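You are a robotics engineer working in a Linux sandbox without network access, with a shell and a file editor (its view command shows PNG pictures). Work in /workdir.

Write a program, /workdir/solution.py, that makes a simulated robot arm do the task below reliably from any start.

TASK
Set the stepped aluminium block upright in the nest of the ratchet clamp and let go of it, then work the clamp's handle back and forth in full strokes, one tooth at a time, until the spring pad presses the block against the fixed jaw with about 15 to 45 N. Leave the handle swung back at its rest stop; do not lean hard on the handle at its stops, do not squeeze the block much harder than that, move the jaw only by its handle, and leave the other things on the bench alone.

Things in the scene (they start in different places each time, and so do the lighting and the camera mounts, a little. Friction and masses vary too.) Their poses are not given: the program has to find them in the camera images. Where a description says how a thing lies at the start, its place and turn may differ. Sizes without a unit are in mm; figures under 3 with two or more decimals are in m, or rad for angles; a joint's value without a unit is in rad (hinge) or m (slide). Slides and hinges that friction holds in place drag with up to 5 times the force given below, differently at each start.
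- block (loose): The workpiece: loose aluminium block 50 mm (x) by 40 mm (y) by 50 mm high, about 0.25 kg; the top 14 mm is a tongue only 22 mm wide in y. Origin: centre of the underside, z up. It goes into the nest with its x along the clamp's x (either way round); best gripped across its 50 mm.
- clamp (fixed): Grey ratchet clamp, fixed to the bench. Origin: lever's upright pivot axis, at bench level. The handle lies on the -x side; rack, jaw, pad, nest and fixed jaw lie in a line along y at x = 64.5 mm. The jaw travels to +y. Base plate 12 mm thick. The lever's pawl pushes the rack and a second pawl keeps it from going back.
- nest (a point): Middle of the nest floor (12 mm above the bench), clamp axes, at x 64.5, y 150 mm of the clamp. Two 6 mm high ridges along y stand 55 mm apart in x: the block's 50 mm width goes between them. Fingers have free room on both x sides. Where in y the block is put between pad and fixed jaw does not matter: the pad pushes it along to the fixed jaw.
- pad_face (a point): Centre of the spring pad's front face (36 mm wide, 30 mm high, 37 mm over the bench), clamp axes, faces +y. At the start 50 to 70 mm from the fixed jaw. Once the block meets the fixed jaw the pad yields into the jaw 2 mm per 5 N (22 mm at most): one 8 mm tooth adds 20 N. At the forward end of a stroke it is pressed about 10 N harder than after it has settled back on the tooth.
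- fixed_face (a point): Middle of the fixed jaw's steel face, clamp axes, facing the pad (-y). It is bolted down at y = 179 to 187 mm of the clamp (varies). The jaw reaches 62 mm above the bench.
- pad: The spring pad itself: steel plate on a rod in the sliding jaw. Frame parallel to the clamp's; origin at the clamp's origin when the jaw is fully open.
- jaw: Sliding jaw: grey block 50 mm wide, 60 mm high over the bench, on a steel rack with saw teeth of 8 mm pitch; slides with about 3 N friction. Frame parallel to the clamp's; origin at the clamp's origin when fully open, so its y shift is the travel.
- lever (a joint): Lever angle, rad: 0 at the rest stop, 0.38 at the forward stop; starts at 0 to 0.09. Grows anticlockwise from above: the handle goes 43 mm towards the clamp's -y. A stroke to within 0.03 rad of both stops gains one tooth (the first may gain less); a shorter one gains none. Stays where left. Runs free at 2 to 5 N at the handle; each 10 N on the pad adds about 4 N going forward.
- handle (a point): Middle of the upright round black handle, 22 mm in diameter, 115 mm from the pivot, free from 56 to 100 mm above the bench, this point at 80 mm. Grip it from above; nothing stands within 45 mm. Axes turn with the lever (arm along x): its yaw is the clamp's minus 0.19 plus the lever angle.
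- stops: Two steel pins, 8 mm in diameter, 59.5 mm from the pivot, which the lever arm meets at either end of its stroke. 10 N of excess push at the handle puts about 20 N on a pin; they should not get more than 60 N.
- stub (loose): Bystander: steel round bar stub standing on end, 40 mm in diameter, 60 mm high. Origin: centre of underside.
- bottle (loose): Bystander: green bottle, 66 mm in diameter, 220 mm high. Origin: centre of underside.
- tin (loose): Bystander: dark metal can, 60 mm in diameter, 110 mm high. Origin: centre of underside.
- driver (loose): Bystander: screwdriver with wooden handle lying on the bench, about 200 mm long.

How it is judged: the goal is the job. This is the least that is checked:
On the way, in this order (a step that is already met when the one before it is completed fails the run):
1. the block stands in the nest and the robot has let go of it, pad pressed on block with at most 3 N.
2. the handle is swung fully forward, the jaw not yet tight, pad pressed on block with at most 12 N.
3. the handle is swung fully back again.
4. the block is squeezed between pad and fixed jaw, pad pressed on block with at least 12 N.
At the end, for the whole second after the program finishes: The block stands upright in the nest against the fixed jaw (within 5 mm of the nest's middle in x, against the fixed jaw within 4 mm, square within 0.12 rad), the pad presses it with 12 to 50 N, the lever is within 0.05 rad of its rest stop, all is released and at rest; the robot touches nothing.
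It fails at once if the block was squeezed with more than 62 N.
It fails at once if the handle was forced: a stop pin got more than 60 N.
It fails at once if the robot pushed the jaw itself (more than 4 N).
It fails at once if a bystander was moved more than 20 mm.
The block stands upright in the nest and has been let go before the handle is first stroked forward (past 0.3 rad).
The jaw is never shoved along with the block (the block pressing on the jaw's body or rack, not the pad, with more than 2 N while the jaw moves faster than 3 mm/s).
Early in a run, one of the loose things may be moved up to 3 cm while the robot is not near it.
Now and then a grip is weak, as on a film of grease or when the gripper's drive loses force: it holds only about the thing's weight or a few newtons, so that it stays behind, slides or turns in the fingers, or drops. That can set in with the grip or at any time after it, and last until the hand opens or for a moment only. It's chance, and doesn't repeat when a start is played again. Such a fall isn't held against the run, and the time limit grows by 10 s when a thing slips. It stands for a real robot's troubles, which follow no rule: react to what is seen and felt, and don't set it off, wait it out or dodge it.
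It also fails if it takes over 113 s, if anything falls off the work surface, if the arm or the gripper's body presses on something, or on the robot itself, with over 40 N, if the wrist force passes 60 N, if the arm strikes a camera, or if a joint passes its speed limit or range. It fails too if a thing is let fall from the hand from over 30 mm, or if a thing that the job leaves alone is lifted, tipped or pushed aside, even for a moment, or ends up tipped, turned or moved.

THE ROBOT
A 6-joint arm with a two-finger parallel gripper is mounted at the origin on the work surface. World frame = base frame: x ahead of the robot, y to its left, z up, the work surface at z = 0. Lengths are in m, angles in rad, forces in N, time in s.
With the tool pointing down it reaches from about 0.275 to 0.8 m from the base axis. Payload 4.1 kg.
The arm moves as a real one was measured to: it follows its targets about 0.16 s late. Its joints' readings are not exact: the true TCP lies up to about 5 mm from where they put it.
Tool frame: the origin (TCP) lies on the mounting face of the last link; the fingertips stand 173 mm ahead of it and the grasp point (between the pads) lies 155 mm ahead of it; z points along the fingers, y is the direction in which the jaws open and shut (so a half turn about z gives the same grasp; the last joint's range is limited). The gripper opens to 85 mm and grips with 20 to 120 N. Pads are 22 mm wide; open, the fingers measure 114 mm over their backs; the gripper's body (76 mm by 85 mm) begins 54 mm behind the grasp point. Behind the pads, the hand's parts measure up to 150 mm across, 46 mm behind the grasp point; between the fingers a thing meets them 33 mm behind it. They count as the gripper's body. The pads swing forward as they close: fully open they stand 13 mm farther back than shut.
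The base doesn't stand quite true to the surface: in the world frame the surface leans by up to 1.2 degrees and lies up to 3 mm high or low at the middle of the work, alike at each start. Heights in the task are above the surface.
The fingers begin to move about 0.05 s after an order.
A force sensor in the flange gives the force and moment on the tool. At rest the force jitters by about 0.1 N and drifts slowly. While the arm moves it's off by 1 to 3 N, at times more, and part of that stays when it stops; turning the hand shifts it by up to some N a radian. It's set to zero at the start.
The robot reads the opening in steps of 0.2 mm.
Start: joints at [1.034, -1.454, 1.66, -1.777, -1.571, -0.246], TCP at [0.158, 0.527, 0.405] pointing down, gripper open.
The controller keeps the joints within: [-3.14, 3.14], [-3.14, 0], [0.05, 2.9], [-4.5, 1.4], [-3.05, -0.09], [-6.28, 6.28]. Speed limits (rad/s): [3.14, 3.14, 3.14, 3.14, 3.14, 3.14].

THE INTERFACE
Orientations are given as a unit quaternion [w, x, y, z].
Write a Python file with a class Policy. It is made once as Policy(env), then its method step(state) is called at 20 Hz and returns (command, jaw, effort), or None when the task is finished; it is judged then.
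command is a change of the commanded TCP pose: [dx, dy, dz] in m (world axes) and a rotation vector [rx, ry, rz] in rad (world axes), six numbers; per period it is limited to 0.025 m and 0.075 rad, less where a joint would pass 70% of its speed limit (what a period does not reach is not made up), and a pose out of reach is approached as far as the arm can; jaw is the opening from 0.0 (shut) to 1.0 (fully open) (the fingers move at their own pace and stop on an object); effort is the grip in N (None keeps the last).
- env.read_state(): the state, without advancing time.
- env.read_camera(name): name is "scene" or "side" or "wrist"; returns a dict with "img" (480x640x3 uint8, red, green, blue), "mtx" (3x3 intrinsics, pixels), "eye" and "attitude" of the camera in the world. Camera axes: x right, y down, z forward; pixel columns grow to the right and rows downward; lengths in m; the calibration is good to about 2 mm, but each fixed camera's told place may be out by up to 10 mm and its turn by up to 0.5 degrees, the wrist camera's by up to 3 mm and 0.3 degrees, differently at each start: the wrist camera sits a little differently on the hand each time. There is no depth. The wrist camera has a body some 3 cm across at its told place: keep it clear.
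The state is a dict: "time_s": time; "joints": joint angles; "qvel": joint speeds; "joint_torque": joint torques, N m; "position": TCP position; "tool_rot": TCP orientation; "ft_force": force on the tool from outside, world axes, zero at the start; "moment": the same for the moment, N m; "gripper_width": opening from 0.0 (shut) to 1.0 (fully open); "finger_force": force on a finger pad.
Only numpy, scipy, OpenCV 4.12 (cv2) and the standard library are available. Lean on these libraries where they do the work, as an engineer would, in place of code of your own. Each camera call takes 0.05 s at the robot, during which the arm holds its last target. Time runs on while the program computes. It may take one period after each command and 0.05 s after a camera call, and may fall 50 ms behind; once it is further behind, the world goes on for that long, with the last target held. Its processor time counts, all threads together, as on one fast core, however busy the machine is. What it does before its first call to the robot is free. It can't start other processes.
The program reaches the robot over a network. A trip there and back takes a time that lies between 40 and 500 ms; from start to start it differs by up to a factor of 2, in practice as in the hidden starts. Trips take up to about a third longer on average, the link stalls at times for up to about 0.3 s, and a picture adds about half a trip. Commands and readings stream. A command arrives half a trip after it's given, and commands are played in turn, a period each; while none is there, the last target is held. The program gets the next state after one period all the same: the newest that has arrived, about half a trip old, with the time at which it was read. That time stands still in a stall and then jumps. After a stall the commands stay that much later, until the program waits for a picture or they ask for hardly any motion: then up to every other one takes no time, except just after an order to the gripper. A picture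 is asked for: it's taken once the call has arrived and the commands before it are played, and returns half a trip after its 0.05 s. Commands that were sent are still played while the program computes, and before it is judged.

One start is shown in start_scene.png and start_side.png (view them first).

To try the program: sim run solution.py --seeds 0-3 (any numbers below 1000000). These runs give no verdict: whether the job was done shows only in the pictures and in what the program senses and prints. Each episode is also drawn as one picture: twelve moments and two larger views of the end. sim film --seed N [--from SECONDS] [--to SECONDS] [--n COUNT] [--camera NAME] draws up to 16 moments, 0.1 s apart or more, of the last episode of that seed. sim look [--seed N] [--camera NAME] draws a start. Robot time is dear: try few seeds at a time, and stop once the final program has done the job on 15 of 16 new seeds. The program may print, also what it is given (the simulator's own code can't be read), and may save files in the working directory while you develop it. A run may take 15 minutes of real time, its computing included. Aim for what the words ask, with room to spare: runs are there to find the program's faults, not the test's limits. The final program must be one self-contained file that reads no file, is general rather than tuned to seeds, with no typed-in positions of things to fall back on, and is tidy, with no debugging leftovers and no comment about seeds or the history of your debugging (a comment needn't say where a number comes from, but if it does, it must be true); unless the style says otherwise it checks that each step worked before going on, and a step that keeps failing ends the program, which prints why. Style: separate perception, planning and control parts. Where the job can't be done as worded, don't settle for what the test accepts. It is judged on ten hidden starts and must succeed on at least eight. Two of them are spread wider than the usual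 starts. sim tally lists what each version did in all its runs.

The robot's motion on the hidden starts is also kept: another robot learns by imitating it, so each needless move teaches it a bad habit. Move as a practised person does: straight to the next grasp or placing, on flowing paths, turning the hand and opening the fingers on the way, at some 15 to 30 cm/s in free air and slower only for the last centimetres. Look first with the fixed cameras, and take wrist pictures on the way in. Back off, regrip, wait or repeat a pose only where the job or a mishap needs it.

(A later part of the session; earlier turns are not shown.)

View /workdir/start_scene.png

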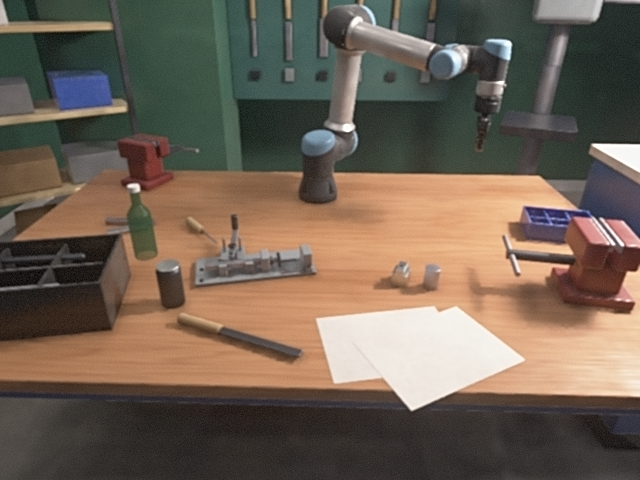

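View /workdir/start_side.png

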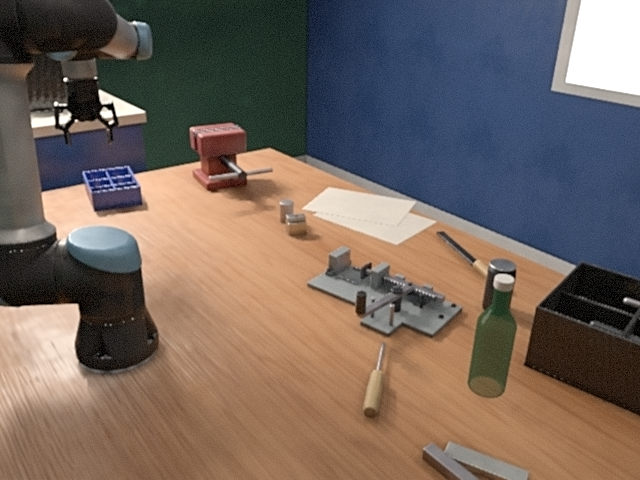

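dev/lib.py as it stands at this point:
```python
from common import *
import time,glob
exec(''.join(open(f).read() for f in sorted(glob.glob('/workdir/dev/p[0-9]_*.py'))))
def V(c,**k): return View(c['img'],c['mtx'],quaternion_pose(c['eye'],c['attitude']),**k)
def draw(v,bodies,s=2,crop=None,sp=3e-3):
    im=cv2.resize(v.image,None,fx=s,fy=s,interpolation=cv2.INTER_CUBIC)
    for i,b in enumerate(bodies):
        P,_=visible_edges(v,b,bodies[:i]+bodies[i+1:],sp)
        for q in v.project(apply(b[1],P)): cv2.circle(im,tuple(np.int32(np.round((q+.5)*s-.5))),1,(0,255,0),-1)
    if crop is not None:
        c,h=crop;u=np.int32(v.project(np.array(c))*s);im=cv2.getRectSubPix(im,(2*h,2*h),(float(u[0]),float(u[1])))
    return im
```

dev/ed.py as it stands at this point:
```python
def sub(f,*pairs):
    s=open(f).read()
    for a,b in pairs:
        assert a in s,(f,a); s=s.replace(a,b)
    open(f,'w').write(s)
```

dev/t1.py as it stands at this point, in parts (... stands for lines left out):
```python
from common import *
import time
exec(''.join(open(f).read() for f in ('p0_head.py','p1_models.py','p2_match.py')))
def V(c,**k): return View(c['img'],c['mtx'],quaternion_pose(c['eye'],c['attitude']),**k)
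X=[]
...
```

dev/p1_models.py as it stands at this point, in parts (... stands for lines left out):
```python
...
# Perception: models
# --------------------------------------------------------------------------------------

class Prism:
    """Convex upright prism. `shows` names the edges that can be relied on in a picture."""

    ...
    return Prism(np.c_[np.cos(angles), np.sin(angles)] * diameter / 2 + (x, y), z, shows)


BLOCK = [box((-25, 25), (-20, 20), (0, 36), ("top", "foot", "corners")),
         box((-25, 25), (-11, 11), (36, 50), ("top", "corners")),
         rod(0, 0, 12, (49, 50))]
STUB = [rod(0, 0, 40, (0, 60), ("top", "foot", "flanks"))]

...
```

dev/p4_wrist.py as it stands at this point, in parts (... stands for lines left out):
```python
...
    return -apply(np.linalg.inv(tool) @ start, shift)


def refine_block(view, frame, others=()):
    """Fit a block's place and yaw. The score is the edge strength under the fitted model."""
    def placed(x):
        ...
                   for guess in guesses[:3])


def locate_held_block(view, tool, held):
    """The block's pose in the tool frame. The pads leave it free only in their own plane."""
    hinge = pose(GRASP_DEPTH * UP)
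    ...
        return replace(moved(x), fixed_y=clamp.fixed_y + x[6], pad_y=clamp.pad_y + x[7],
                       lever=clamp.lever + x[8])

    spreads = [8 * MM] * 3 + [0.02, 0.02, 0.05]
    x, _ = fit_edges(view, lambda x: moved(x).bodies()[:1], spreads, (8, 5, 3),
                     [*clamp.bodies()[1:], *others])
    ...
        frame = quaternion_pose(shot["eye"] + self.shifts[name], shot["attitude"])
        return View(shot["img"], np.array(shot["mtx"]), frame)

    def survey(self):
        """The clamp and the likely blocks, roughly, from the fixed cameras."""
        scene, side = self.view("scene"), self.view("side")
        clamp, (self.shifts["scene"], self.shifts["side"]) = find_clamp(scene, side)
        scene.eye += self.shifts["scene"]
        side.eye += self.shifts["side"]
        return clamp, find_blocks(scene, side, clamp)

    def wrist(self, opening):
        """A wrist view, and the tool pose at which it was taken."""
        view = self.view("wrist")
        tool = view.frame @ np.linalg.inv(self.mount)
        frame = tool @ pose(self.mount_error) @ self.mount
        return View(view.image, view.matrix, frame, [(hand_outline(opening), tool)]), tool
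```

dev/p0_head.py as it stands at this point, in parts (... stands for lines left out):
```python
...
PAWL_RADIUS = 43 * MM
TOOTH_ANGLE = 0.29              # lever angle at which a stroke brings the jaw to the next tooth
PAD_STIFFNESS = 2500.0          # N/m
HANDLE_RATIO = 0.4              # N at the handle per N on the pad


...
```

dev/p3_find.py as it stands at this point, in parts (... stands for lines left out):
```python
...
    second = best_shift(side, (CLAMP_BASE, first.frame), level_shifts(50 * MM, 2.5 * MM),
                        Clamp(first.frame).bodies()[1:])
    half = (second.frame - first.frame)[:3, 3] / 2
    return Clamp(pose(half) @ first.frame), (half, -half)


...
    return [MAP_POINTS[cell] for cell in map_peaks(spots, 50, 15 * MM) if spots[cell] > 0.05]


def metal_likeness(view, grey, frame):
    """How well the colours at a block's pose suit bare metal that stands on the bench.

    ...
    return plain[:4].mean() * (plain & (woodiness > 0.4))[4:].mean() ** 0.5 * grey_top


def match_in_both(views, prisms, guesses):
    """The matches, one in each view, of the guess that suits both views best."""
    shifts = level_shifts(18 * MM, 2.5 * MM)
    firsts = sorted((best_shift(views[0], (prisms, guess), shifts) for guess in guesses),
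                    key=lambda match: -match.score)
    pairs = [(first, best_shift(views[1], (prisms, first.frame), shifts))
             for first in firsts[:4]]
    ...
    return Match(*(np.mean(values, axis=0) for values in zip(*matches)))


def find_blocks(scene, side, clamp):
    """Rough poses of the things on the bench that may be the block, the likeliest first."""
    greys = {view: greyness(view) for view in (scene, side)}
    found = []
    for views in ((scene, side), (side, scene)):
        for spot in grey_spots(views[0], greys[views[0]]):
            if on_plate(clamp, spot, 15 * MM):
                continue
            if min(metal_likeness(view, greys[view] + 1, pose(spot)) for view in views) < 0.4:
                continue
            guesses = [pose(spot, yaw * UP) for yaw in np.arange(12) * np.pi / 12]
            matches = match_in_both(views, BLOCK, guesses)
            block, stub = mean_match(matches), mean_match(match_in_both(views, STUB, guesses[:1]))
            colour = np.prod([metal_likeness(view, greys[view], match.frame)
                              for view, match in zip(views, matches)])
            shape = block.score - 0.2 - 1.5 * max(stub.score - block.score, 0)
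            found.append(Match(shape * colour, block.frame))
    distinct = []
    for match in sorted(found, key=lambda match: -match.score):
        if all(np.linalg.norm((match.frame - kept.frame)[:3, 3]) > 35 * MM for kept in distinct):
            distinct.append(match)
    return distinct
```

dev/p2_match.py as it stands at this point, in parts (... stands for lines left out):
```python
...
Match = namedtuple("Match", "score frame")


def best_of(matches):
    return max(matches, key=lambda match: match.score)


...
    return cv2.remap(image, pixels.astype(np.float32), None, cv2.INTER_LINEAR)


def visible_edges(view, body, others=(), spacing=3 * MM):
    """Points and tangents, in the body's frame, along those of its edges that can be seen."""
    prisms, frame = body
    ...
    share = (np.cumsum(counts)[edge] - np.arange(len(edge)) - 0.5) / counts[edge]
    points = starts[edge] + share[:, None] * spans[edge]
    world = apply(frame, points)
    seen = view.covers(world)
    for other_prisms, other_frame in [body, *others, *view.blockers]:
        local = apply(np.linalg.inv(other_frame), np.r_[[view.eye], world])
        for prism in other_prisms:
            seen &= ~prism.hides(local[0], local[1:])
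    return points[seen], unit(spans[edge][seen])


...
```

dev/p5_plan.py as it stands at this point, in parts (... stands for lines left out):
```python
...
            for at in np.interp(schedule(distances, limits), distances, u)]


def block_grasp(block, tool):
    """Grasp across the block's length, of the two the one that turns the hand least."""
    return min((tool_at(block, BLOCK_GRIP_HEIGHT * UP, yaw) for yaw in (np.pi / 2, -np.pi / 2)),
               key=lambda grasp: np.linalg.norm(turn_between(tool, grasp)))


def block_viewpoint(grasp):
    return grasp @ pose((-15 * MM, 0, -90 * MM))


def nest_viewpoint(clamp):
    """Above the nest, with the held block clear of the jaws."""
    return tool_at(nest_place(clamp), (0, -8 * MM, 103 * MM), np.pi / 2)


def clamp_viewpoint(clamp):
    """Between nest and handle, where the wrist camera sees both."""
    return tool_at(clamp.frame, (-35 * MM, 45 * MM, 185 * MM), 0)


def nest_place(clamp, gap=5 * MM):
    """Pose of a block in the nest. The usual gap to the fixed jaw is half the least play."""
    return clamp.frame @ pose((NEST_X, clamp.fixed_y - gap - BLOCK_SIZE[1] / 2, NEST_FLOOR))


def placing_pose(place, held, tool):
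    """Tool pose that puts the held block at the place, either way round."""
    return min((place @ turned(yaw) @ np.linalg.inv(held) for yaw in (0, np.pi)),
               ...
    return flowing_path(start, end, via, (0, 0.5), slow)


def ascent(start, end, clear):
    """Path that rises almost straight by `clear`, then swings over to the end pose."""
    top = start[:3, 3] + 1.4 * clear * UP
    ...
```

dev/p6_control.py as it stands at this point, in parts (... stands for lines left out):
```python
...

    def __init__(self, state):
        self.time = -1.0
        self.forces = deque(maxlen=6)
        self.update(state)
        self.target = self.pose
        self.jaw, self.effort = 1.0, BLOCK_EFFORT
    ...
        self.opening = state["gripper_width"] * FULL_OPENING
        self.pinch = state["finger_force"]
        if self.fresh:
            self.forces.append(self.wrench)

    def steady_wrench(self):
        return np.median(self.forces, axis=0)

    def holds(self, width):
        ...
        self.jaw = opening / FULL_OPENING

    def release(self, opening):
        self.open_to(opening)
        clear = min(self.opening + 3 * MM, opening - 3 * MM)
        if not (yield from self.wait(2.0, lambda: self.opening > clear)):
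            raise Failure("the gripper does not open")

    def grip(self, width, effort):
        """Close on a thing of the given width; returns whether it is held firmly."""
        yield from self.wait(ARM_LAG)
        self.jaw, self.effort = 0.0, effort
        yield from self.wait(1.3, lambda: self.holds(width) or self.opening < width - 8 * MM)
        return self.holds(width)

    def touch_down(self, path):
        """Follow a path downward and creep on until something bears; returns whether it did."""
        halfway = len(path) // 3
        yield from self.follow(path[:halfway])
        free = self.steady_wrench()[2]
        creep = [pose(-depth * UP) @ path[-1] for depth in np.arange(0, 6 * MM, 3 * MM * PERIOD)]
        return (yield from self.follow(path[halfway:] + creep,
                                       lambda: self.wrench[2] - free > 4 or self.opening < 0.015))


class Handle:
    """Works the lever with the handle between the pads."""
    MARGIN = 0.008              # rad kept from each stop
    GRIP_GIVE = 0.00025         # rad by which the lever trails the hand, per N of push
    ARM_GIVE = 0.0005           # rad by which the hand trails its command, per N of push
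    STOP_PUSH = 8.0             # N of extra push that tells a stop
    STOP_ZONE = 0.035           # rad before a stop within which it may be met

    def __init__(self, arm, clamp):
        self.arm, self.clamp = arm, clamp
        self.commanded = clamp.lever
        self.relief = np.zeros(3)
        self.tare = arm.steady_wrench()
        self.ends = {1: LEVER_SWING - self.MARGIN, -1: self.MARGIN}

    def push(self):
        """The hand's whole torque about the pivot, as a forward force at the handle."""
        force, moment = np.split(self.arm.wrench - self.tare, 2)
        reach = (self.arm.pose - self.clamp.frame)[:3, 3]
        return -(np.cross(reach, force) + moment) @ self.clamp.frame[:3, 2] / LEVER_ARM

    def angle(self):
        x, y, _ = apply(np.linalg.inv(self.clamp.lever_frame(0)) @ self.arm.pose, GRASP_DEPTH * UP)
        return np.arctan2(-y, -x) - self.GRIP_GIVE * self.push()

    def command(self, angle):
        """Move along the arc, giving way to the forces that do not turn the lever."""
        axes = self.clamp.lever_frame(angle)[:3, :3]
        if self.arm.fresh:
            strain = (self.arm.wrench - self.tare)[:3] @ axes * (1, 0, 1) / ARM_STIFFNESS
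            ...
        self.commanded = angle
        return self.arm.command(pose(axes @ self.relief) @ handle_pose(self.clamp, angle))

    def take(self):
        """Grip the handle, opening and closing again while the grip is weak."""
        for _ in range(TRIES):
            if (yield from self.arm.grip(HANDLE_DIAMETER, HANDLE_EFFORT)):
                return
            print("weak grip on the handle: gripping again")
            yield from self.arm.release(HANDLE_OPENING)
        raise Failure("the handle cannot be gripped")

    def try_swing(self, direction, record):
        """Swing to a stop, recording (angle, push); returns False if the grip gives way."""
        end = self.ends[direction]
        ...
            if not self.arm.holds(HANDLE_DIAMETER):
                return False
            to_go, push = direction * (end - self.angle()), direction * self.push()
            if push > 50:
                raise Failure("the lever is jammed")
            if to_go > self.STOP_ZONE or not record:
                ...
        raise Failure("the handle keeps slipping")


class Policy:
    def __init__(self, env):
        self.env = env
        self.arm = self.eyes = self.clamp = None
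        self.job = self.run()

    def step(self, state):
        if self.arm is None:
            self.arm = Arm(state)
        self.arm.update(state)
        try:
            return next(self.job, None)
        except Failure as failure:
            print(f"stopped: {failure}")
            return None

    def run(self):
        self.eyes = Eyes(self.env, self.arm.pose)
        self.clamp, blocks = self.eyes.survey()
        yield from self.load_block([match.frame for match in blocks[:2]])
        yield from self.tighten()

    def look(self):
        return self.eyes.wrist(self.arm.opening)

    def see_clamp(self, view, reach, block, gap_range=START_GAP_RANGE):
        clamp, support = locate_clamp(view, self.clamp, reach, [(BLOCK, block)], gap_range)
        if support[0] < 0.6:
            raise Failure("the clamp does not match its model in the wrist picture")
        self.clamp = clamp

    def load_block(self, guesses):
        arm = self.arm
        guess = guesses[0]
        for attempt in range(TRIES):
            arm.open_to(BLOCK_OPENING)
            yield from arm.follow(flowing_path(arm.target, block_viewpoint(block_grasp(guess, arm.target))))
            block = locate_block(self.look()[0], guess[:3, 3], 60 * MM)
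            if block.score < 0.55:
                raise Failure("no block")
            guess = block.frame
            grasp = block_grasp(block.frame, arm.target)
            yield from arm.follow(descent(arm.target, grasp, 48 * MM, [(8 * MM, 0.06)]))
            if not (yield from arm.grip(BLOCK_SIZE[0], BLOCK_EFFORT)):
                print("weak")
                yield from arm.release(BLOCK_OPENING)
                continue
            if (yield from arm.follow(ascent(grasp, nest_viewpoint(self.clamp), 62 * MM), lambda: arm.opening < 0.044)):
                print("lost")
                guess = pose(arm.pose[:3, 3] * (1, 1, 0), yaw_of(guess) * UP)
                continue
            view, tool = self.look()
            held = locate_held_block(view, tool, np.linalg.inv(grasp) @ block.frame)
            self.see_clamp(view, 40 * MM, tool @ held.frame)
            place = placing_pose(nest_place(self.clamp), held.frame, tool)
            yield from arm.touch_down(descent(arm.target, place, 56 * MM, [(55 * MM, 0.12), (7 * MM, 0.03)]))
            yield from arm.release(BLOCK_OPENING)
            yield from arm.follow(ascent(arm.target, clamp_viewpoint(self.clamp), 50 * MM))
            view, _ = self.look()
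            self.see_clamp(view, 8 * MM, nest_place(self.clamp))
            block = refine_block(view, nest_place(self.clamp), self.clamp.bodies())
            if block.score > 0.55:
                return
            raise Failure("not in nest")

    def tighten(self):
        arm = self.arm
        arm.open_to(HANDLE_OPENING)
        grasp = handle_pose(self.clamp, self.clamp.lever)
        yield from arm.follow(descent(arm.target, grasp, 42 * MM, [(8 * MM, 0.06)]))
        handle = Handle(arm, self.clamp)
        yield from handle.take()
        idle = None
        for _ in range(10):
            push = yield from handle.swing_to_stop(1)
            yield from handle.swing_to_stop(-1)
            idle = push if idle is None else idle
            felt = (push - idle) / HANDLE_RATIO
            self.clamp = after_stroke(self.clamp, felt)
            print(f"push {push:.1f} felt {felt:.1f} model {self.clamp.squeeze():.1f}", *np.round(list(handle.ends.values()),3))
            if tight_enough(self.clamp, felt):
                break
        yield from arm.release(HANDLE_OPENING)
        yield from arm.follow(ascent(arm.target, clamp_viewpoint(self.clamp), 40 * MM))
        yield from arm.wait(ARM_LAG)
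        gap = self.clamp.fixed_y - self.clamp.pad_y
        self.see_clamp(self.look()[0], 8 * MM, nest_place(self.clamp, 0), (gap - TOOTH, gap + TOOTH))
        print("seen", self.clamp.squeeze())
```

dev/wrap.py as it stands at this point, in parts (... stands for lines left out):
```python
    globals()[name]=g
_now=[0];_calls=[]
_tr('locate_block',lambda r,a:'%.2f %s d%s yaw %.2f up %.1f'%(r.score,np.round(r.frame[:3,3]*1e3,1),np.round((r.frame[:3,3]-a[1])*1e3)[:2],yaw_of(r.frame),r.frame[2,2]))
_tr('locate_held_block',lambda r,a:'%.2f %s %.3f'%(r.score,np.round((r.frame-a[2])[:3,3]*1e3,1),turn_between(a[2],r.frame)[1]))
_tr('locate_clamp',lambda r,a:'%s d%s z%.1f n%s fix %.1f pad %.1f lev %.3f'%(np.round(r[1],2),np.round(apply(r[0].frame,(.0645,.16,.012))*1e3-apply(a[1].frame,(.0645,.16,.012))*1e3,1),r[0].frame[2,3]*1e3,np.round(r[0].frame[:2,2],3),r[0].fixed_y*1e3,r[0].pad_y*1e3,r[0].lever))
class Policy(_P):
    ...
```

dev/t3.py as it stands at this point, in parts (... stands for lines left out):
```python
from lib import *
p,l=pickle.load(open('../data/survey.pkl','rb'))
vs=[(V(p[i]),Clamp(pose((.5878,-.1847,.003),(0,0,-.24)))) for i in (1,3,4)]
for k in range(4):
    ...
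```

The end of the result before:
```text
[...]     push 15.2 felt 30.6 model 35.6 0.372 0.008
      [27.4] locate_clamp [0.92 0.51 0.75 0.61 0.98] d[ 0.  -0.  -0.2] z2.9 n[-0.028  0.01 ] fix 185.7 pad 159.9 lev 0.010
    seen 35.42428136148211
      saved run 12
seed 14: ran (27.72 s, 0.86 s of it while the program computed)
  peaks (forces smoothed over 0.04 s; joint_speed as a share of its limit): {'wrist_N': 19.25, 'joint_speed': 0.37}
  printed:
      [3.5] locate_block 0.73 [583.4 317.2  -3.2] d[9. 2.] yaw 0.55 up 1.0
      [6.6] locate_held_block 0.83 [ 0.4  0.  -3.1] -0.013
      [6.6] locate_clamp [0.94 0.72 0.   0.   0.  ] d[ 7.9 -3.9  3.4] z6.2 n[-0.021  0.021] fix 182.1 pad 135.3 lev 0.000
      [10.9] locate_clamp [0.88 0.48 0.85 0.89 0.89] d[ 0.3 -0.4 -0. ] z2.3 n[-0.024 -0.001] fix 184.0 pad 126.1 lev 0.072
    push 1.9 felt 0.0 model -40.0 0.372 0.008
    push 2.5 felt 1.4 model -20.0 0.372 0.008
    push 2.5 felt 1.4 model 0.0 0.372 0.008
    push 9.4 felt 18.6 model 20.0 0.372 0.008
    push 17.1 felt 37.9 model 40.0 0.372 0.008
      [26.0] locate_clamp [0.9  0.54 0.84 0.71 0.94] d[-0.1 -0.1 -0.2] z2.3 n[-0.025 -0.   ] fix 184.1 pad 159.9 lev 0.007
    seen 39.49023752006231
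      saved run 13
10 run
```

```bash
cd /workdir/dev; cat > t4.py <<'E'
import lib,sys
from lib import *
d=load(0);MOUNT=np.linalg.inv(quaternion_pose(d['state']['position'],d['state']['tool_rot']))@V(d['wrist']).frame
def W(v,w):
    tool=v[2]@np.linalg.inv(MOUNT);return View(*v,[(hand_outline(w),tool)]),tool
E=[];rng=np.random.default_rng(0)
for k in range(14):
    cl,log,_=pickle.load(open('../data/run%s.pkl'%k,'rb'))
    C=[x for x in cl if x[0]=='locate_clamp'];held=[x for x in cl if x[0]=='locate_held_block'][0][2][1]
    ref=Clamp(**C[1][2][0]);v2,_=W(C[1][1],.066)
    base=getattr(lib,'BENCH_LEAN',np.eye(4))
    rough=Clamp(pose(ref.frame[:3,3]*(1,1,0)+[*rng.uniform(-.02,.02,2),0])@base@turned(yaw_of(ref.frame)+rng.uniform(-.03,.03)))
    v,tool=W(C[0][1],.05);c,s=locate_clamp(v,rough,.04,[(BLOCK,tool@held)])
    ref,s2=locate_clamp(v2,c,.008,[(BLOCK,nest_place(c))])
    b=refine_block(v2,nest_place(ref),ref.bodies());rel=np.linalg.inv(nest_place(ref))@b.frame
    e=np.linalg.inv(nest_place(ref))@nest_place(c);E.append([*e[:3,3]*1e3,yaw_of(e)*100,*rel[:3,3]*1e3,yaw_of(rel)*100,b.score,*ref.frame[:2,2]*100,*c.frame[:2,2]*100,ref.fixed_y*1e3])
np.set_printoptions(suppress=True,linewidth=150,precision=2)
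print(np.array(E));print(np.mean(E,0));print(np.std(E,0))
E
export OMP_NUM_THREADS=1 OPENBLAS_NUM_THREADS=1; python3 t4.py
```

```text
[[  0.6   -0.21   0.35   0.18  -0.07   1.65  -1.73  -0.79   0.7   -2.11  -0.23  -3.7    0.5  181.38]
 [ -0.21  -0.61   0.1    0.09   0.22   0.97  -1.25  -0.27   0.77  -2.23   0.28  -3.13   0.64 182.84]
 [ -0.28  -0.06  -1.74  -0.17   1.15   0.11  -2.23  -1.08   0.76  -2.11   0.87  -0.82  -0.97 185.  ]
 [  0.1   -1.44  -0.04   0.3    0.78   0.65  -1.26   2.31   0.79  -2.2    0.49  -1.05   1.65 182.17]
 [  0.21  -0.72   1.14   0.31   0.58  -1.36  -1.13  -0.27   0.81  -1.53   0.98  -3.73   0.43 182.84]
 [  1.52  -2.51   0.92   0.07  -0.32   1.84  -2.31   0.33   0.82  -2.1    0.24  -3.41   1.71 183.99]
 [ -0.38   0.74   0.62  -0.08   0.47   1.68  -2.11  -1.21   0.77  -2.75   0.6   -4.     0.86 182.15]
 [  0.85   0.     0.99   0.2    0.72   1.21  -2.32  -0.44   0.79  -1.95   0.7   -3.34   1.8  186.03]
 [ -0.6   -0.22   0.02   0.38   0.11   1.3   -1.85  -0.11   0.78  -2.28   0.4   -3.04   1.22 180.35]
 [ -0.04   0.58   0.02   0.43   0.67   1.26  -2.28  -0.63   0.77  -3.04   0.38  -4.42  -0.12 186.5 ]
 [ -0.5   -0.87  -0.32   0.19   0.14  -0.17  -1.73   1.22   0.8   -2.24   0.36  -2.97   1.7  180.79]
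 [  1.67  -0.58   0.75   0.22   1.54  -1.2   -0.29  -0.9    0.69  -1.37   1.49  -2.84   0.29 186.66]
 [ -0.46   1.76  -0.23   0.15   1.17   2.22  -4.49  -5.17   0.59  -2.98   0.91  -3.82   0.35 185.75]
 [ -0.21  -1.4    0.15   0.52   0.72   1.19  -4.04  -1.48   0.77  -2.43  -0.12  -2.11   2.16 183.96]]
[  0.16  -0.4    0.2    0.2    0.56   0.81  -2.07  -0.61   0.76  -2.24   0.52  -3.03   0.87 183.6 ]
[0.71 1.01 0.7  0.18 0.5  1.05 1.06 1.59 0.06 0.45 0.43 1.01 0.85 2.06]
```

```bash
cd /workdir/dev; export OMP_NUM_THREADS=1 OPENBLAS_NUM_THREADS=1; python3 - <<'E'
from ed import sub
sub('p1_models.py',('''class Prism:''','''BENCH_LEAN = pose(rotvec=(-0.005, -0.021, 0))   # against the robot's base; measured by wrist camera


class Prism:'''))
sub('p4_wrist.py',("[0.02, 0.02, 0.05]","[TS, TS, 0.05]"))
E
for t in 0.02 0.002 0.001 0.0003; do echo "TS=$t" > p9_t.py; echo $t; python3 t4.py | tail -2; done; rm p9_t.py
```

```text
0.02
[  0.12  -0.26   0.51   0.26   0.53   0.84  -1.92  -0.27   0.77  -2.23   0.52  -3.48   1.18 183.59]
[0.73 1.09 0.45 0.2  0.47 1.09 0.82 0.98 0.03 0.46 0.43 0.53 0.75 2.05]
0.002
[  0.34  -0.2   -0.18   0.14   0.53   0.81  -2.08  -0.61   0.76  -2.19   0.53  -2.11   0.53 183.6 ]
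[0.69 0.87 0.39 0.14 0.5  1.   1.12 1.75 0.06 0.26 0.34 0.04 0.03 2.08]
0.001
[  0.33  -0.27  -0.16   0.15   0.47   0.73  -1.81  -0.16   0.77  -2.13   0.52  -2.1    0.51 183.72]
[0.69 0.88 0.38 0.14 0.5  0.85 0.69 0.95 0.04 0.11 0.22 0.01 0.01 2.23]
0.0003
[  0.32  -0.26  -0.17   0.17   0.45   0.77  -1.82  -0.13   0.77  -2.1    0.5   -2.1    0.5  183.72]
[0.69 0.89 0.5  0.15 0.51 0.77 0.62 0.95 0.04 0.01 0.02 0.   0.   2.26]
```

```bash
cd /workdir/dev; export OMP_NUM_THREADS=1 OPENBLAS_NUM_THREADS=1; python3 - <<'E'
from ed import sub
def between(f,a,b,new):
    s=open(f).read();i=s.index(a);j=s.index(b,i) if b else len(s);open(f,'w').write(s[:i]+new+s[j:])
sub('p0_head.py',("HANDLE_RATIO = 0.4              # N at","HANDLE_RATIO = PAWL_RADIUS / LEVER_ARM          # N at"))
sub('p1_models.py',('''BLOCK = [box(''','''BLOCK_DOT = [rod(0, 0, 12, (49, 50))]\nBLOCK = [box('''),('''("top", "corners")),
         rod(0, 0, 12, (49, 50))]''','''("top", "corners"))] + BLOCK_DOT'''),
('''BENCH_LEAN = pose(rotvec=(-0.005, -0.021, 0))   # against the robot's base; measured by wrist camera''','''# The bench's constant lean against the robot's base, as measured with the wrist camera.
BENCH_LEAN = pose(rotvec=(-0.005, -0.021, 0))


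def standing(position, yaw):
    """Pose of a thing that stands square on the bench."""
    return pose(position) @ BENCH_LEAN @ turned(yaw)'''))
sub('p3_find.py',("return Clamp(pose(half) @ first.frame), (half, -half)","return Clamp(standing(first.frame[:3, 3] + half, yaw_of(first.frame))), (half, -half)"))
between('p3_find.py','def metal_likeness','def match_in_both','''def ring_pixels(view, foot, radii):
    """Pixels of rings, with radii in mm, around the middle of a block standing at `foot`."""
    angles = np.linspace(0, 2 * np.pi, 32, endpoint=False)
    circle = np.c_[np.cos(angles), np.sin(angles)] @ view.frame[:3, :2].T
    return view.project(foot + BLOCK_SIZE / 2 * UP + np.multiply.outer(radii, circle) * MM)


def metal_likeness(view, foot):
    """How well the colours suit bare metal, which mirrors the wood, with wood around it."""
    colours = np.float32(look_up(view.image, ring_pixels(view, foot, [5, 12, 18, 23, 48, 56])))
    wood = bench_colour(view)
    hues, wood_hue = tint(colours) - 1 / 3, tint(wood) - 1 / 3
    woodiness = hues @ wood_hue / (wood_hue @ wood_hue)
    stray = np.linalg.norm(hues - woodiness.clip(0, 1.6)[..., None] * wood_hue, axis=-1)
    plain = (stray < 0.04) & (colours.sum(-1) > 0.4 * wood.sum())
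    return plain[:4].mean() * (plain & (woodiness > 0.4))[4:].mean() ** 0.5


def grey_top(view, grey, foot):
    """From 0 to 1: whether the thing standing at `foot` shows a patch of plain grey."""
    return min(np.percentile(look_up(grey, ring_pixels(view, foot, [5, 12, 18, 23])), 93) / 0.3, 1)


''')
between('p3_find.py','def find_blocks',None,'''def find_blocks(scene, side, clamp):
    """Matches for the things on the bench that may be the block, the likeliest first."""
    greys = {view: greyness(view) for view in (scene, side)}
    found = []
    for views in ((scene, side), (side, scene)):
        for spot in grey_spots(views[0], greys[views[0]]):
            if on_plate(clamp, spot, 15 * MM) or any(metal_likeness(v, spot) < 0.4 for v in views):
                continue
            guesses = [standing(spot, yaw) for yaw in np.arange(12) * np.pi / 12]
            matches = match_in_both(views, BLOCK, guesses)
            block, stub = mean_match(matches), mean_match(match_in_both(views, STUB, guesses[:1]))
            score = block.score - 0.2 - 1.5 * max(stub.score - block.score, 0)
            for view, match in zip(views, matches):
                foot = match.frame[:3, 3]
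                score *= metal_likeness(view, foot) * grey_top(view, greys[view], foot)
            found.append(Match(score, block.frame))
    return ranked(found)


''')
sub('p3_find.py',('''    firsts = sorted((best_shift(views[0], (prisms, guess), shifts) for guess in guesses),
                    key=lambda match: -match.score)''','''    firsts = ranked(best_shift(views[0], (prisms, guess), shifts) for guess in guesses)'''))
sub('p2_match.py',('''def best_of(matches):
    return max(matches, key=lambda match: match.score)''','''def ranked(matches):
    return sorted(matches, key=lambda match: -match.score)


def best_of(matches):
    return ranked(matches)[0]'''),
('''    seen = view.covers(world)
    for other_prisms, other_frame in [body, *others, *view.blockers]:
        local = apply(np.linalg.inv(other_frame), np.r_[[view.eye], world])
        for prism in other_prisms:
            seen &= ~prism.hides(local[0], local[1:])
''','''    seen = view.covers(world) & ~obstructed(view.eye, world, [body, *others, *view.blockers])
'''),('''def visible_edges(''','''def obstructed(eye, points, bodies):
    """Which of the straight lines from the eye to the points meet one of the bodies."""
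    met = np.zeros(len(points), bool)
    for prisms, frame in bodies:
        local = apply(np.linalg.inv(frame), np.r_[[eye], points])
        for prism in prisms:
            met |= prism.hides(local[0], local[1:])
    return met


def visible_edges('''))
sub('p4_wrist.py',("[TS, TS, 0.05]","[0.001, 0.001, 0.05]"))
between('p4_wrist.py','def refine_block','def locate_held_block','''def refine_block(view, frame, others=(), tilt=0.0003):
    """Fit a block's pose. The score is the edge strength under its outline and its dark dot."""
    top = pose(BLOCK_SIZE * UP)

    def placed(x):
        return frame @ top @ pose(x[:3], x[3:]) @ np.linalg.inv(top)

    spreads = [5 * MM, 5 * MM, 2 * MM, tilt, tilt, 0.2]
    fitted = placed(fit_edges(view, lambda x: [(BLOCK, placed(x))], spreads, others=others)[0])
    outline, dot = (edge_scores(view, (prisms, fitted), others=others)[0]
                    for prisms in (BLOCK, BLOCK_DOT))
    return Match(0.6 * outline + 0.4 * dot, fitted)


def locate_block(view, near, clamp, reach=70 * MM):
    """The block near a point: on the bench, or level or a little askew on the clamp's plate."""
    coarse, wide, close = view.reduced(3), level_shifts(reach, 3 * MM), level_shifts(8 * MM, MM)
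    heights = [0, NEST_FLOOR] if on_plate(clamp, near, 45 * MM) else [0]
    guesses = ranked(best_shift(coarse, (BLOCK, standing((*near[:2], height), yaw)), wide)
                     for height in heights for yaw in np.arange(20) * np.pi / 20)
    found = []
    for guess in guesses[:3 * len(heights)]:
        frame = best_shift(coarse, (BLOCK, guess.frame), close).frame
        found.append(refine_block(view, frame))
        if on_plate(clamp, frame[:3, 3], 30 * MM):
            tilts = np.linspace(-0.26, 0.26, 5)
            frame = best_of(best_shift(coarse, (BLOCK, frame @ pose(rotvec=(x, y, 0))), 2 * close)
                            for x in tilts for y in tilts).frame
            found.append(refine_block(view, frame, tilt=0.1))
    return best_of(found)


''')
between('p4_wrist.py','    def survey','    def wrist','''    def survey(self):
        """The clamp and the likely blocks, roughly, from the fixed cameras."""
        scene, side = self.view("scene"), self.view("side")
        clamp, (self.shifts["scene"], self.shifts["side"]) = find_clamp(scene, side)
        scene.eye += self.shifts["scene"]
        side.eye += self.shifts["side"]
        return clamp, find_blocks(scene, side, clamp)

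    def blocks(self, clamp):
        return find_blocks(self.view("scene"), self.view("side"), clamp)

''')
between('p5_plan.py','def block_grasp','def clamp_viewpoint','''def block_grasp(block, tool):
    """Upright grasp across the block's length; of the two, the one that turns the hand least."""
    middle = standing(apply(block, BLOCK_GRIP_HEIGHT * UP), yaw_of(block))
    return min((tool_at(middle, (0, 0, 0), yaw) for yaw in (np.pi / 2, -np.pi / 2)),
               key=lambda grasp: np.linalg.norm(turn_between(tool, grasp)))


def fingers_fit(grasp, opening, bodies):
    """Whether the open fingers can come down to the grasp without meeting the bodies."""
    tips = [(x, side * (opening / 2 + y), 168 * MM) for side in (-1, 1)
            for x in np.linspace(-11 * MM, 11 * MM, 5) for y in np.linspace(0, 14 * MM, 3)]
    return not obstructed(apply(grasp, -10 * UP), apply(grasp, tips), bodies).any()


def block_viewpoint(grasp):
    return grasp @ pose((-15 * MM, 0, -90 * MM))


def nest_viewpoint(clamp):
    """Just short of the nest, so that the held block does not hide it, and above the jaws."""
    return tool_at(nest_place(clamp), (-65 * MM, 0, 103 * MM), np.pi / 2)


''')
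between('p5_plan.py','def placing_pose','def swing','''def is_seated(block, clamp):
    """Whether the block stands flat between the ridges, and between pad and fixed jaw."""
    local = np.linalg.inv(clamp.frame) @ block
    x, y, z = apply(local, BLOCK_SIZE * UP)
    return (abs(x - NEST_X) < 4 * MM and clamp.pad_y < y < clamp.fixed_y
            and abs(z - NEST_FLOOR - BLOCK_SIZE[2]) < 6 * MM
            and abs(local[1, 0]) < 0.15 and np.hypot(*local[:2, 2]) < 0.07)


def placing_pose(place, held, tool):
    """Tool pose that puts the held block at the place, either way round."""
    return min((place @ turned(yaw) @ np.linalg.inv(held) for yaw in (0, np.pi)),
               key=lambda option: np.linalg.norm(turn_between(tool, option)))


def descent(start, end, straight):
    """Path that lines up with a grasp and comes down the last stretch straight."""
    above = -end[:3, 2]
    spare = min(0.7 * max((start - end)[:3, 3] @ above - straight, 0), 0.9 * straight)
    via = [end[:3, 3] + above * (straight + side * spare) for side in (1, -1)]
    return flowing_path(start, end, via, (0, 0.5), [(8 * MM, 0.06)])


def ascent(start, end, clear, level=0.06):
    """Path that rises almost straight by `clear`, then swings over to the end pose."""
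    top = start[:3, 3] + 1.4 * clear * UP
    onward = end[:3, 3] - top
    bend = top + onward * min(level / np.linalg.norm(onward), 0.5)
    return flowing_path(start, end, [top, bend], (0.25, 1))


def approach(start, end):
    """Straight path to a viewpoint, or up and over if the hand is down among the things."""
    rise = (end - start)[2, 3]
    return ascent(start, end, 0.65 * rise) if rise > 20 * MM else flowing_path(start, end)


def carry_path(start, clamp):
    """Lift the block higher than the stub, and than the handle if that is in the way."""
    end = nest_viewpoint(clamp)
    path = ascent(start, end, 62 * MM)
    offsets = (np.array(path) - handle_pose(clamp, clamp.lever))[:, :2, 3]
    if np.linalg.norm(offsets, axis=1).min() > 90 * MM:
        return path
    via = [start[:3, 3] + 140 * MM * UP, end[:3, 3] + 50 * MM * UP]
    return flowing_path(start, end, np.linspace(*via, 4), (0.25, 1))


def placing_path(start, end, clamp):
    """Arc into the nest that lines up with the gap first, then with the ridges."""
    across, _, height = (start - end)[:3, 3] @ clamp.frame[:3, :3]
    via = [(0.6 * across, 0, height), (0, 0, 0.85 * height), (0, 0, 0.15 * height)]
    return flowing_path(start, end, end[:3, 3] + via @ clamp.frame[:3, :3].T, (0, 0.4),
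                        [(45 * MM, 0.12), (7 * MM, 0.03)])


''')
sub('p5_plan.py',("def ascent(start, end, clear, level=0.06):","def ascent(start, end, clear):"),("min(level / np","min(60 * MM / np"))
between('p6_control.py','    def grip(','class Handle','''    def grip(self, width, effort):
        """Close on a thing of the given width; returns whether it is held firmly."""
        yield from self.wait(ARM_LAG)
        self.jaw, self.effort, start = 0.0, effort, self.opening

        def stalled():
            return self.opening < start - 3 * MM and np.ptp(self.openings) < 0.5 * MM

        yield from self.wait(2.0, lambda: self.holds(width) or stalled())
        return self.holds(width)

    def back_off(self, height):
        """Take back at once the motion that is still under way, and rise a little."""
        retreat = (self.pose - self.target)[:3, 3] + height * UP
        steps = int(np.linalg.norm(retreat) / (18 * MM)) + 1
        for _ in range(steps):
            yield self.command(pose(retreat / steps) @ self.target)

    def reach_down(self, path):
        """Follow a path down to a grasp; backs off and returns False on a knock."""
        free = self.steady_wrench()[2]
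        knocked = yield from self.follow(path, lambda: self.wrench[2] - free > 12)
        if knocked:
            yield from self.back_off(10 * MM)
        return not knocked

    def touch_down(self, path, width):
        """Lower the held thing until it bears. Returns False if it bears early or slips."""
        free, was_firm = self.steady_wrench()[2], self.holds(width)
        creep = [pose(-depth * UP) @ path[-1] for depth in np.arange(0, 5 * MM, 4 * MM * PERIOD)]

        def high():
            return (self.pose - path[-1])[2, 3] > 3.5 * MM

        def slipped():
            return self.opening < width - 3 * MM or was_firm and not self.holds(width)

        def bears():
            return self.wrench[2] - free > (8 if high() else 4)

        yield from self.follow(path + creep, lambda: bears() or slipped())
        return not high()


''')
sub('p6_control.py',("        self.forces = deque(maxlen=6)\n","        self.wrenches, self.openings = deque(maxlen=6), deque(maxlen=4)\n"),
("            self.forces.append(self.wrench)\n","            self.wrenches.append(self.wrench)\n            self.openings.append(self.opening)\n"),("np.median(self.forces","np.median(self.wrenches"),
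("TRIES = 4\n","TRIES = 4\nMOST_STROKES = 10\nBLOCK_SEEN = 0.55               # least score of a block fitted to a wrist picture\n"),
('''        self.open_to(opening)
        clear = min(self.opening + 3 * MM, opening - 3 * MM)
        if not (yield from self.wait(2.0, lambda: self.opening > clear)):''','''        self.open_to(opening)
        if not (yield from self.wait(2.0, lambda: self.opening > opening - 9 * MM)):'''),
('''        self.commanded = clamp.lever
        self.relief = np.zeros(3)''','''        self.commanded = clamp.lever
        self.relief = np.zeros(3)'''),("if push > 50:","if push > 45:"))
between('p6_control.py','class Policy',None,'''class Policy:
    """The job, step by step."""

    def __init__(self, env):
        self.env = env
        self.arm = self.eyes = self.clamp = self.idle_push = None
        self.job = self.run()

    def step(self, state):
        if self.arm is None:
            self.arm = Arm(state)
        else:
            self.arm.update(state)
        try:
            return next(self.job, None)
        except Failure as failure:
            print(f"stopped: {failure}")
            return None

    def run(self):
        self.eyes = Eyes(self.env, self.arm.pose)
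        self.clamp, candidates = self.eyes.survey()
        if not candidates:
            raise Failure("the block is not to be seen")
        yield from self.load(candidates[0].frame)
        yield from self.tighten()

    def load(self, guess):
        """Bring the block into the nest, picking it up again if it gets lost on the way."""
        for _ in range(TRIES):
            block = yield from self.find_block(guess)
            if not is_seated(block, self.clamp):
                placed = yield from self.move_block(block)
                block = self.block_below_hand()
                if not placed:
                    print("the block is not held: looking for it again")
                    continue
            if (yield from self.inspect_clamp(START_GAP_RANGE)):
                return
            print("the block is not seated in the nest: looking for it again")
            guess = block
        raise Failure("the block could not be set in the nest")

    def block_below_hand(self):
        tool = self.arm.pose
        return standing(apply(tool, GRASP_DEPTH * UP) * (1, 1, 0), yaw_of(tool) + np.pi / 2)

    def find_block(self, guess):
        """Go and look at the guess; if the block is not there, ask the fixed cameras again."""
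        arm, empty = self.arm, []
        arm.open_to(BLOCK_OPENING)
        for _ in range(TRIES):
            viewpoint = block_viewpoint(block_grasp(guess, arm.target))
            yield from arm.follow(approach(arm.target, viewpoint))
            block = locate_block(self.eyes.wrist(BLOCK_OPENING)[0], guess[:3, 3], self.clamp)
            if block.score > BLOCK_SEEN:
                return block.frame
            empty.append(guess[:3, 3])
            untried = [match.frame for match in self.eyes.blocks(self.clamp) if match.score > 0.15
                       and np.linalg.norm(empty - match.frame[:3, 3], axis=1).min() > 25 * MM]
            if not untried:
                break
            guess = untried[0]
        raise Failure("no upright block is to be seen")

    def move_block(self, block):
        """Pick the block up and set it in the nest; returns False if it is not held on to."""
        arm, width = self.arm, BLOCK_SIZE[0]

        def lost():
            return arm.opening < width - 3 * MM

        grasp = block_grasp(block, arm.target)
        if not fingers_fit(grasp, BLOCK_OPENING, self.clamp.bodies()[1:]):
            raise Failure("the clamp leaves the fingers no room beside the block")
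        if not (yield from arm.reach_down(descent(arm.target, grasp, 48 * MM))):
            return False
        if not (yield from arm.grip_firmly(width, BLOCK_EFFORT, BLOCK_OPENING)):
            return False
        if (yield from arm.follow(carry_path(grasp, self.clamp), lost)):
            return False
        for attempt in range(TRIES):
            view, tool = self.eyes.wrist(width)
            held = locate_held_block(view, tool, np.linalg.inv(grasp) @ block)
            if attempt == 0:
                self.update_clamp(view, 40 * MM, tool @ held.frame, START_GAP_RANGE)
            if (yield from arm.wait(PERIOD, lost)):
                return False
            if held.score < 0.35:
                continue
            place = placing_pose(nest_place(self.clamp), held.frame, tool)
            if (yield from arm.touch_down(placing_path(arm.target, place, self.clamp), width)):
                yield from arm.release(BLOCK_OPENING)
                return True
            yield from arm.back_off(10 * MM)
            if lost():
                return False
            print("the block slipped or caught on the way down: looking again")
        raise Failure("the block does not go down into the nest")

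    def update_clamp(self, view, reach, block, gap_range):
        clamp, support = locate_clamp(view, self.clamp, reach, [(BLOCK, block)], gap_range)
        if support[0] < 0.55:
            raise Failure("the clamp does not match its model in the wrist picture")
        self.clamp = clamp

    def inspect_clamp(self, gap_range, settle=0.0):
        """Rise, measure the clamp, and return whether the block is seated in it."""
        arm = self.arm
        clear = max(HAND_CLEAR - apply(arm.target, GRASP_DEPTH * UP)[2], 40 * MM)
        yield from arm.follow(ascent(arm.target, clamp_viewpoint(self.clamp), clear))
        yield from arm.wait(settle)
        view, _ = self.eyes.wrist(arm.opening)
        self.update_clamp(view, 16 * MM, nest_place(self.clamp), gap_range)
        block = locate_nested_block(view, nest_place(self.clamp), self.clamp)
        return block.score > BLOCK_SEEN and is_seated(block.frame, self.clamp)

    def tighten(self):
        """Work the handle, let go of it, and check the result from above."""
        arm = self.arm
        for _ in range(TRIES):
            arm.open_to(HANDLE_OPENING)
            grasp = handle_pose(self.clamp, self.clamp.lever)
            if (yield from arm.reach_down(descent(arm.target, grasp, 42 * MM))):
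                yield from self.work_handle(Handle(arm, self.clamp))
            gap = self.clamp.fixed_y - self.clamp.pad_y
            if not (yield from self.inspect_clamp((gap - TOOTH, gap + TOOTH), settle=ARM_LAG)):
                raise Failure("the block is no longer seated in the nest")
            squeeze, lever = self.clamp.squeeze(), self.clamp.lever
            report = f"seen: {squeeze:.0f} N on the block, lever {lever:.3f} rad from its rest stop"
            if squeeze > 48:
                raise Failure(f"the clamp is too tight; {report}")
            if squeeze > 15 and lever < 0.035:
                print(f"done; {report}")
                return
            print(f"taking the handle again; {report}")
        raise Failure("the clamp does not stay tight with its handle at rest")

    def work_handle(self, handle):
        """Make full strokes until the block is tight; the first one shows the idle drag."""
        yield from handle.take()
        tight, strokes = self.clamp.squeeze() > 15, 0
        if self.idle_push is not None or self.clamp.lever > 0.12:
            yield from handle.swing_to_stop(-1)
            self.clamp = replace(self.clamp, lever=0.0)
        while not tight:
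            if strokes == MOST_STROKES:
                raise Failure("the strokes do not tighten the clamp")
            push = yield from handle.swing_to_stop(1)
            yield from handle.swing_to_stop(-1)
            if self.idle_push is None:
                self.idle_push = push
            felt = max(push - self.idle_push, 0) / HANDLE_RATIO
            self.clamp = after_stroke(self.clamp, felt)
            tight, strokes = tight_enough(self.clamp, felt), strokes + 1
            if tight:
                print(f"tight after {strokes} strokes; felt: {felt:.0f} N on the block")
        yield from self.arm.release(HANDLE_OPENING)
''')
between('p6_control.py','    def take(self)','    def try_swing','''    def take(self):
        if not (yield from self.arm.grip_firmly(HANDLE_DIAMETER, HANDLE_EFFORT, HANDLE_OPENING)):
            raise Failure("the handle cannot be gripped")

''')
sub('p6_control.py',('''    def back_off(''','''    def grip_firmly(self, width, effort, opening):
        """Grip, opening and closing again while the thing is there but the grip is weak."""
        for _ in range(TRIES):
            if (yield from self.grip(width, effort)):
                return True
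            missed = self.opening < width - 4 * MM
            yield from self.release(opening)
            if missed:
                break
            print("the grip is weak: gripping again")
        return False

    def back_off('''),
('''        clear = max(HAND_CLEAR - apply(arm.target, GRASP_DEPTH * UP)[2], 40 * MM)
        yield from arm.follow(ascent(arm.target, clamp_viewpoint(self.clamp), clear))''','''        yield from arm.follow(ascent(arm.target, clamp_viewpoint(self.clamp), 45 * MM))'''))
sub('p4_wrist.py',('''def locate_held_block''','''def locate_nested_block(view, place, clamp):
    """The block near its place in the nest."""
    others = clamp.bodies()[1:2]
    frame = best_shift(view.reduced(2), (BLOCK, place), level_shifts(22 * MM, MM), others).frame
    return refine_block(view, frame, others)


def locate_held_block'''))
sub('wrap.py',("_tr('locate_held","_tr('locate_nested_block',lambda r,a:'%.2f %s yaw %.3f'%(r.score,np.round(apply(np.linalg.inv(a[1])@r.frame,(0,0,.05))*1e3-[0,0,50],1),yaw_of(np.linalg.inv(a[1])@r.frame)))\n_tr('locate_held"),("up %.1f","up %.3f"))
E
cat > t5.py <<'E'
from lib import *
d=load(0);MOUNT=np.linalg.inv(quaternion_pose(d['state']['position'],d['state']['tool_rot']))@V(d['wrist']).frame
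def W(v,w): tool=v[2]@np.linalg.inv(MOUNT);return View(*v,[(hand_outline(w),tool)])
rng=np.random.default_rng(1)
for k in range(14):
    cl,log,c=pickle.load(open('../data/run%s.pkl'%k,'rb'));c=Clamp(**c)
    n,v,r=cl[0];t=time.time();m=locate_block(W(v,.066),r[1][:3,3]+rng.uniform(-.04,.04,3),c);t=time.time()-t
    C=[x for x in cl if x[0]=='locate_clamp'];o=[]
    for x in C[1:]:
        c=Clamp(**x[2][0]);b=locate_nested_block(W(x[1],.05),nest_place(c),c);o+=['%.2f'%b.score,np.round(apply(np.linalg.inv(nest_place(c))@b.frame,(0,0,.05))*1e3,1),is_seated(b.frame,c)]
    print(k,'%.2f %.2fs'%(m.score,t),np.round((m.frame-r[1])[:3,3]*1e3,1),round(m.frame[2,3]*1e3,1),*o)
p,l=pickle.load(open('../data/survey.pkl','rb'));c=Clamp(standing((.5878,-.1847,.003),-.24))
for i in (1,2,4):
    t=time.time();print('empty clamp',locate_block(V(p[i]),apply(c.frame,(.05,.15,0)),c).score,time.time()-t)
for i in range(40):
    d=load(i);a,b=V(d['scene']),V(d['side']);t=time.time();c,sh=find_clamp(a,b);a.eye+=sh[0];b.eye+=sh[1];R=find_blocks(a,b,c);t=time.time()-t
    o=[r for r in R if np.linalg.norm((r.frame-R[0].frame)[:3,3])>.04][0]
    S=best_of(mean_match(match_in_both((a,b),STUB,[pose(s)])) for s in grey_spots(a,greyness(a))+grey_spots(b,greyness(b)) if s[0]>.55 and .15<s[1]<.42 and not on_plate(c,s,0))
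    print(i,'%.2fs'%t,*['Q%.2f (%.2f %.2f)'%(r.score,*r.frame[:2,3]) for r in (R[0],o,S)],'stub dist %.0f'%(1e3*np.linalg.norm((S.frame-R[0].frame)[:2,3])))
E
python3 t5.py
```

```text
0 0.73 0.12s [0.4 0.  1. ] -2.1 0.75 [-0.1  1.7 48.3] True 0.77 [ 0.4  6.7 47.2] True
1 0.80 0.10s [ 1.2 -0.4 -0.4] -3.5 0.81 [ 0.2  0.9 49.1] True 0.75 [ 0.9  6.4 47.5] True
2 0.78 0.10s [0.6 0.1 0.9] -3.4 0.83 [ 1.1  0.  48. ] True 0.81 [ 1.4  6.5 47. ] True
3 0.79 0.09s [ 1.9 -0.5 -3.1] -5.8 0.84 [ 0.8  0.6 48.9] True 0.78 [ 1.6  6.3 47.6] True
4 0.81 0.10s [ 0.6 -0.2  0.4] -3.8 0.83 [ 0.5 -1.4 49.1] True 0.79 [ 0.8  5.7 49. ] True
5 0.78 0.10s [ 0.8 -0.1  0.2] -3.7 0.86 [-0.4  1.8 47.9] True 0.84 [-0.3  5.4 49.5] True
6 0.82 0.09s [ 1.  -0.4 -0.5] -2.7 0.81 [ 0.4  1.6 48.2] True 0.80 [ 0.4  5.4 49.5] True
7 0.77 0.09s [ 0.8 -0.   0.4] -2.8 0.82 [ 0.7  1.1 48. ] True 0.81 [ 0.7  5.4 49.2] True
8 0.81 0.08s [ 0.7 -0.1  0.4] -3.1 0.84 [ 0.1  1.2 48.6] True 0.78 [ 0.4  5.9 48.6] True
9 0.67 0.09s [0.1 0.3 0.8] -1.6 0.79 [ 0.7  1.2 47.9] True 0.77 [ 0.7  5.9 47.9] True
10 0.80 0.13s [ 1.1 -0.   0.3] -4.5 0.85 [ 0.1 -0.2 48.5] True 0.81 [ 0.3  5.7 48.9] True
11 0.76 0.11s [ 0.7 -0.2 -0. ] -1.8 0.74 [ 1.6 -1.4 50.1] True 0.76 [ 1.8  5.5 49.3] True
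12 0.79 0.12s [ 0.8 -0.1  0.2] -2.8 0.79 [ 0.8  2.4 48.2] True 0.80 [ 1.   7.2 48.3] True
13 0.74 0.12s [0.2 0.2 1.8] -1.4 0.79 [ 0.7  1.  46.5] True 0.78 [ 0.8  5.6 48.7] True
empty clamp 0.4231227 0.2895803451538086
empty clamp 0.41627806 0.2569575309753418
empty clamp 0.39041498 0.2866792678833008
0 0.70s Q0.21 (0.44 0.17) Q0.10 (0.31 -0.65) Q0.56 (0.62 0.31) stub dist 229
1 0.69s Q0.23 (0.57 0.25) Q0.19 (0.63 -0.42) Q0.54 (0.66 0.26) stub dist 91
2 0.68s Q0.27 (0.36 0.33) Q0.09 (0.34 -0.63) Q0.63 (0.61 0.29) stub dist 255
3 0.73s Q0.29 (0.41 0.18) Q0.14 (0.35 -0.31) Q0.64 (0.66 0.26) stub dist 263
4 0.74s Q0.26 (0.35 0.29) Q0.13 (0.30 -0.65) Q0.59 (0.65 0.30) stub dist 300
5 0.66s Q0.29 (0.47 0.10) Q0.13 (0.64 0.29) Q0.69 (0.63 0.28) stub dist 245
6 0.69s Q0.27 (0.41 0.26) Q0.13 (0.33 -0.64) Q0.67 (0.61 0.25) stub dist 204
7 0.63s Q0.29 (0.48 0.24) Q0.13 (0.32 -0.64) Q0.62 (0.61 0.30) stub dist 146
8 0.64s Q0.24 (0.45 0.23) Q0.08 (0.36 0.62) Q0.56 (0.61 0.25) stub dist 158
9 0.70s Q0.28 (0.38 0.18) Q0.10 (0.33 -0.63) Q0.63 (0.64 0.28) stub dist 273
10 0.64s Q0.29 (0.43 0.18) Q0.10 (0.33 -0.62) Q0.63 (0.59 0.27) stub dist 183
11 0.73s Q0.37 (0.42 0.25) Q0.12 (0.39 -0.39) Q0.61 (0.65 0.32) stub dist 242
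12 0.72s Q0.21 (0.36 0.35) Q0.11 (0.75 -0.24) Q0.57 (0.65 0.22) stub dist 319
13 0.64s Q0.31 (0.43 0.34) Q0.11 (0.45 0.58) Q0.61 (0.64 0.23) stub dist 234
14 0.74s Q0.25 (0.57 0.31) Q0.11 (0.34 -0.63) Q0.66 (0.63 0.26) stub dist 72
15 0.71s Q0.30 (0.52 0.19) Q0.09 (0.52 -0.13) Q0.61 (0.66 0.31) stub dist 184
16 0.83s Q0.28 (0.40 0.27) Q0.12 (0.67 0.29) Q0.59 (0.66 0.28) stub dist 265
17 0.55s Q0.25 (0.55 0.24) Q0.12 (0.33 -0.64) Q0.66 (0.65 0.26) stub dist 97
18 0.67s Q0.25 (0.49 0.24) Q0.13 (0.62 0.30) Q0.67 (0.61 0.28) stub dist 129
19 0.58s Q0.26 (0.49 0.25) Q0.12 (0.40 -0.36) Q0.62 (0.65 0.28) stub dist 158
20 0.62s Q0.31 (0.40 0.18) Q0.10 (0.38 -0.31) Q0.63 (0.59 0.30) stub dist 221
21 0.64s Q0.35 (0.47 0.29) Q0.13 (0.64 0.27) Q0.66 (0.63 0.27) stub dist 163
22 0.56s Q0.26 (0.50 0.24) Q0.09 (0.76 -0.23) Q0.64 (0.61 0.26) stub dist 103
23 0.57s Q0.25 (0.49 0.36) Q0.13 (0.33 -0.63) Q0.65 (0.63 0.25) stub dist 174
24 0.55s Q0.23 (0.42 0.36) Q0.11 (0.36 -0.37) Q0.59 (0.65 0.28) stub dist 247
25 0.74s Q0.32 (0.47 0.15) Q0.09 (0.33 -0.63) Q0.62 (0.62 0.31) stub dist 225
26 0.65s Q0.30 (0.38 0.25) Q0.09 (0.39 -0.33) Q0.66 (0.60 0.26) stub dist 215
27 0.60s Q0.26 (0.53 0.12) Q0.11 (0.34 -0.63) Q0.56 (0.65 0.25) stub dist 173
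28 0.64s Q0.26 (0.58 0.37) Q0.10 (0.32 -0.63) Q0.54 (0.65 0.30) stub dist 97
29 0.62s Q0.25 (0.40 0.17) Q0.11 (0.33 -0.64) Q0.55 (0.67 0.26) stub dist 285
30 0.78s Q0.32 (0.40 0.18) Q0.08 (0.40 -0.35) Q0.60 (0.62 0.27) stub dist 246
31 0.60s Q0.29 (0.47 0.38) Q0.09 (0.32 -0.65) Q0.56 (0.65 0.29) stub dist 202
32 0.59s Q0.25 (0.44 0.32) Q0.13 (0.31 -0.64) Q0.63 (0.63 0.28) stub dist 191
33 0.56s Q0.21 (0.53 0.29) Q0.15 (0.61 0.27) Q0.57 (0.62 0.27) stub dist 87
34 0.60s Q0.22 (0.38 0.29) Q0.12 (0.32 -0.65) Q0.64 (0.63 0.32) stub dist 258
35 0.73s Q0.26 (0.53 0.19) Q0.09 (0.40 -0.38) Q0.62 (0.57 0.26) stub dist 86
36 0.77s Q0.30 (0.39 0.23) Q0.10 (0.32 -0.63) Q0.64 (0.61 0.27) stub dist 223
37 0.59s Q0.17 (0.40 0.25) Q0.12 (0.33 -0.35) Q0.66 (0.63 0.25) stub dist 236
38 0.82s Q0.32 (0.41 0.32) Q0.12 (0.42 0.59) Q0.60 (0.63 0.26) stub dist 232
39 0.65s Q0.20 (0.41 0.32) Q0.10 (0.33 -0.64) Q0.59 (0.63 0.28) stub dist 216
```

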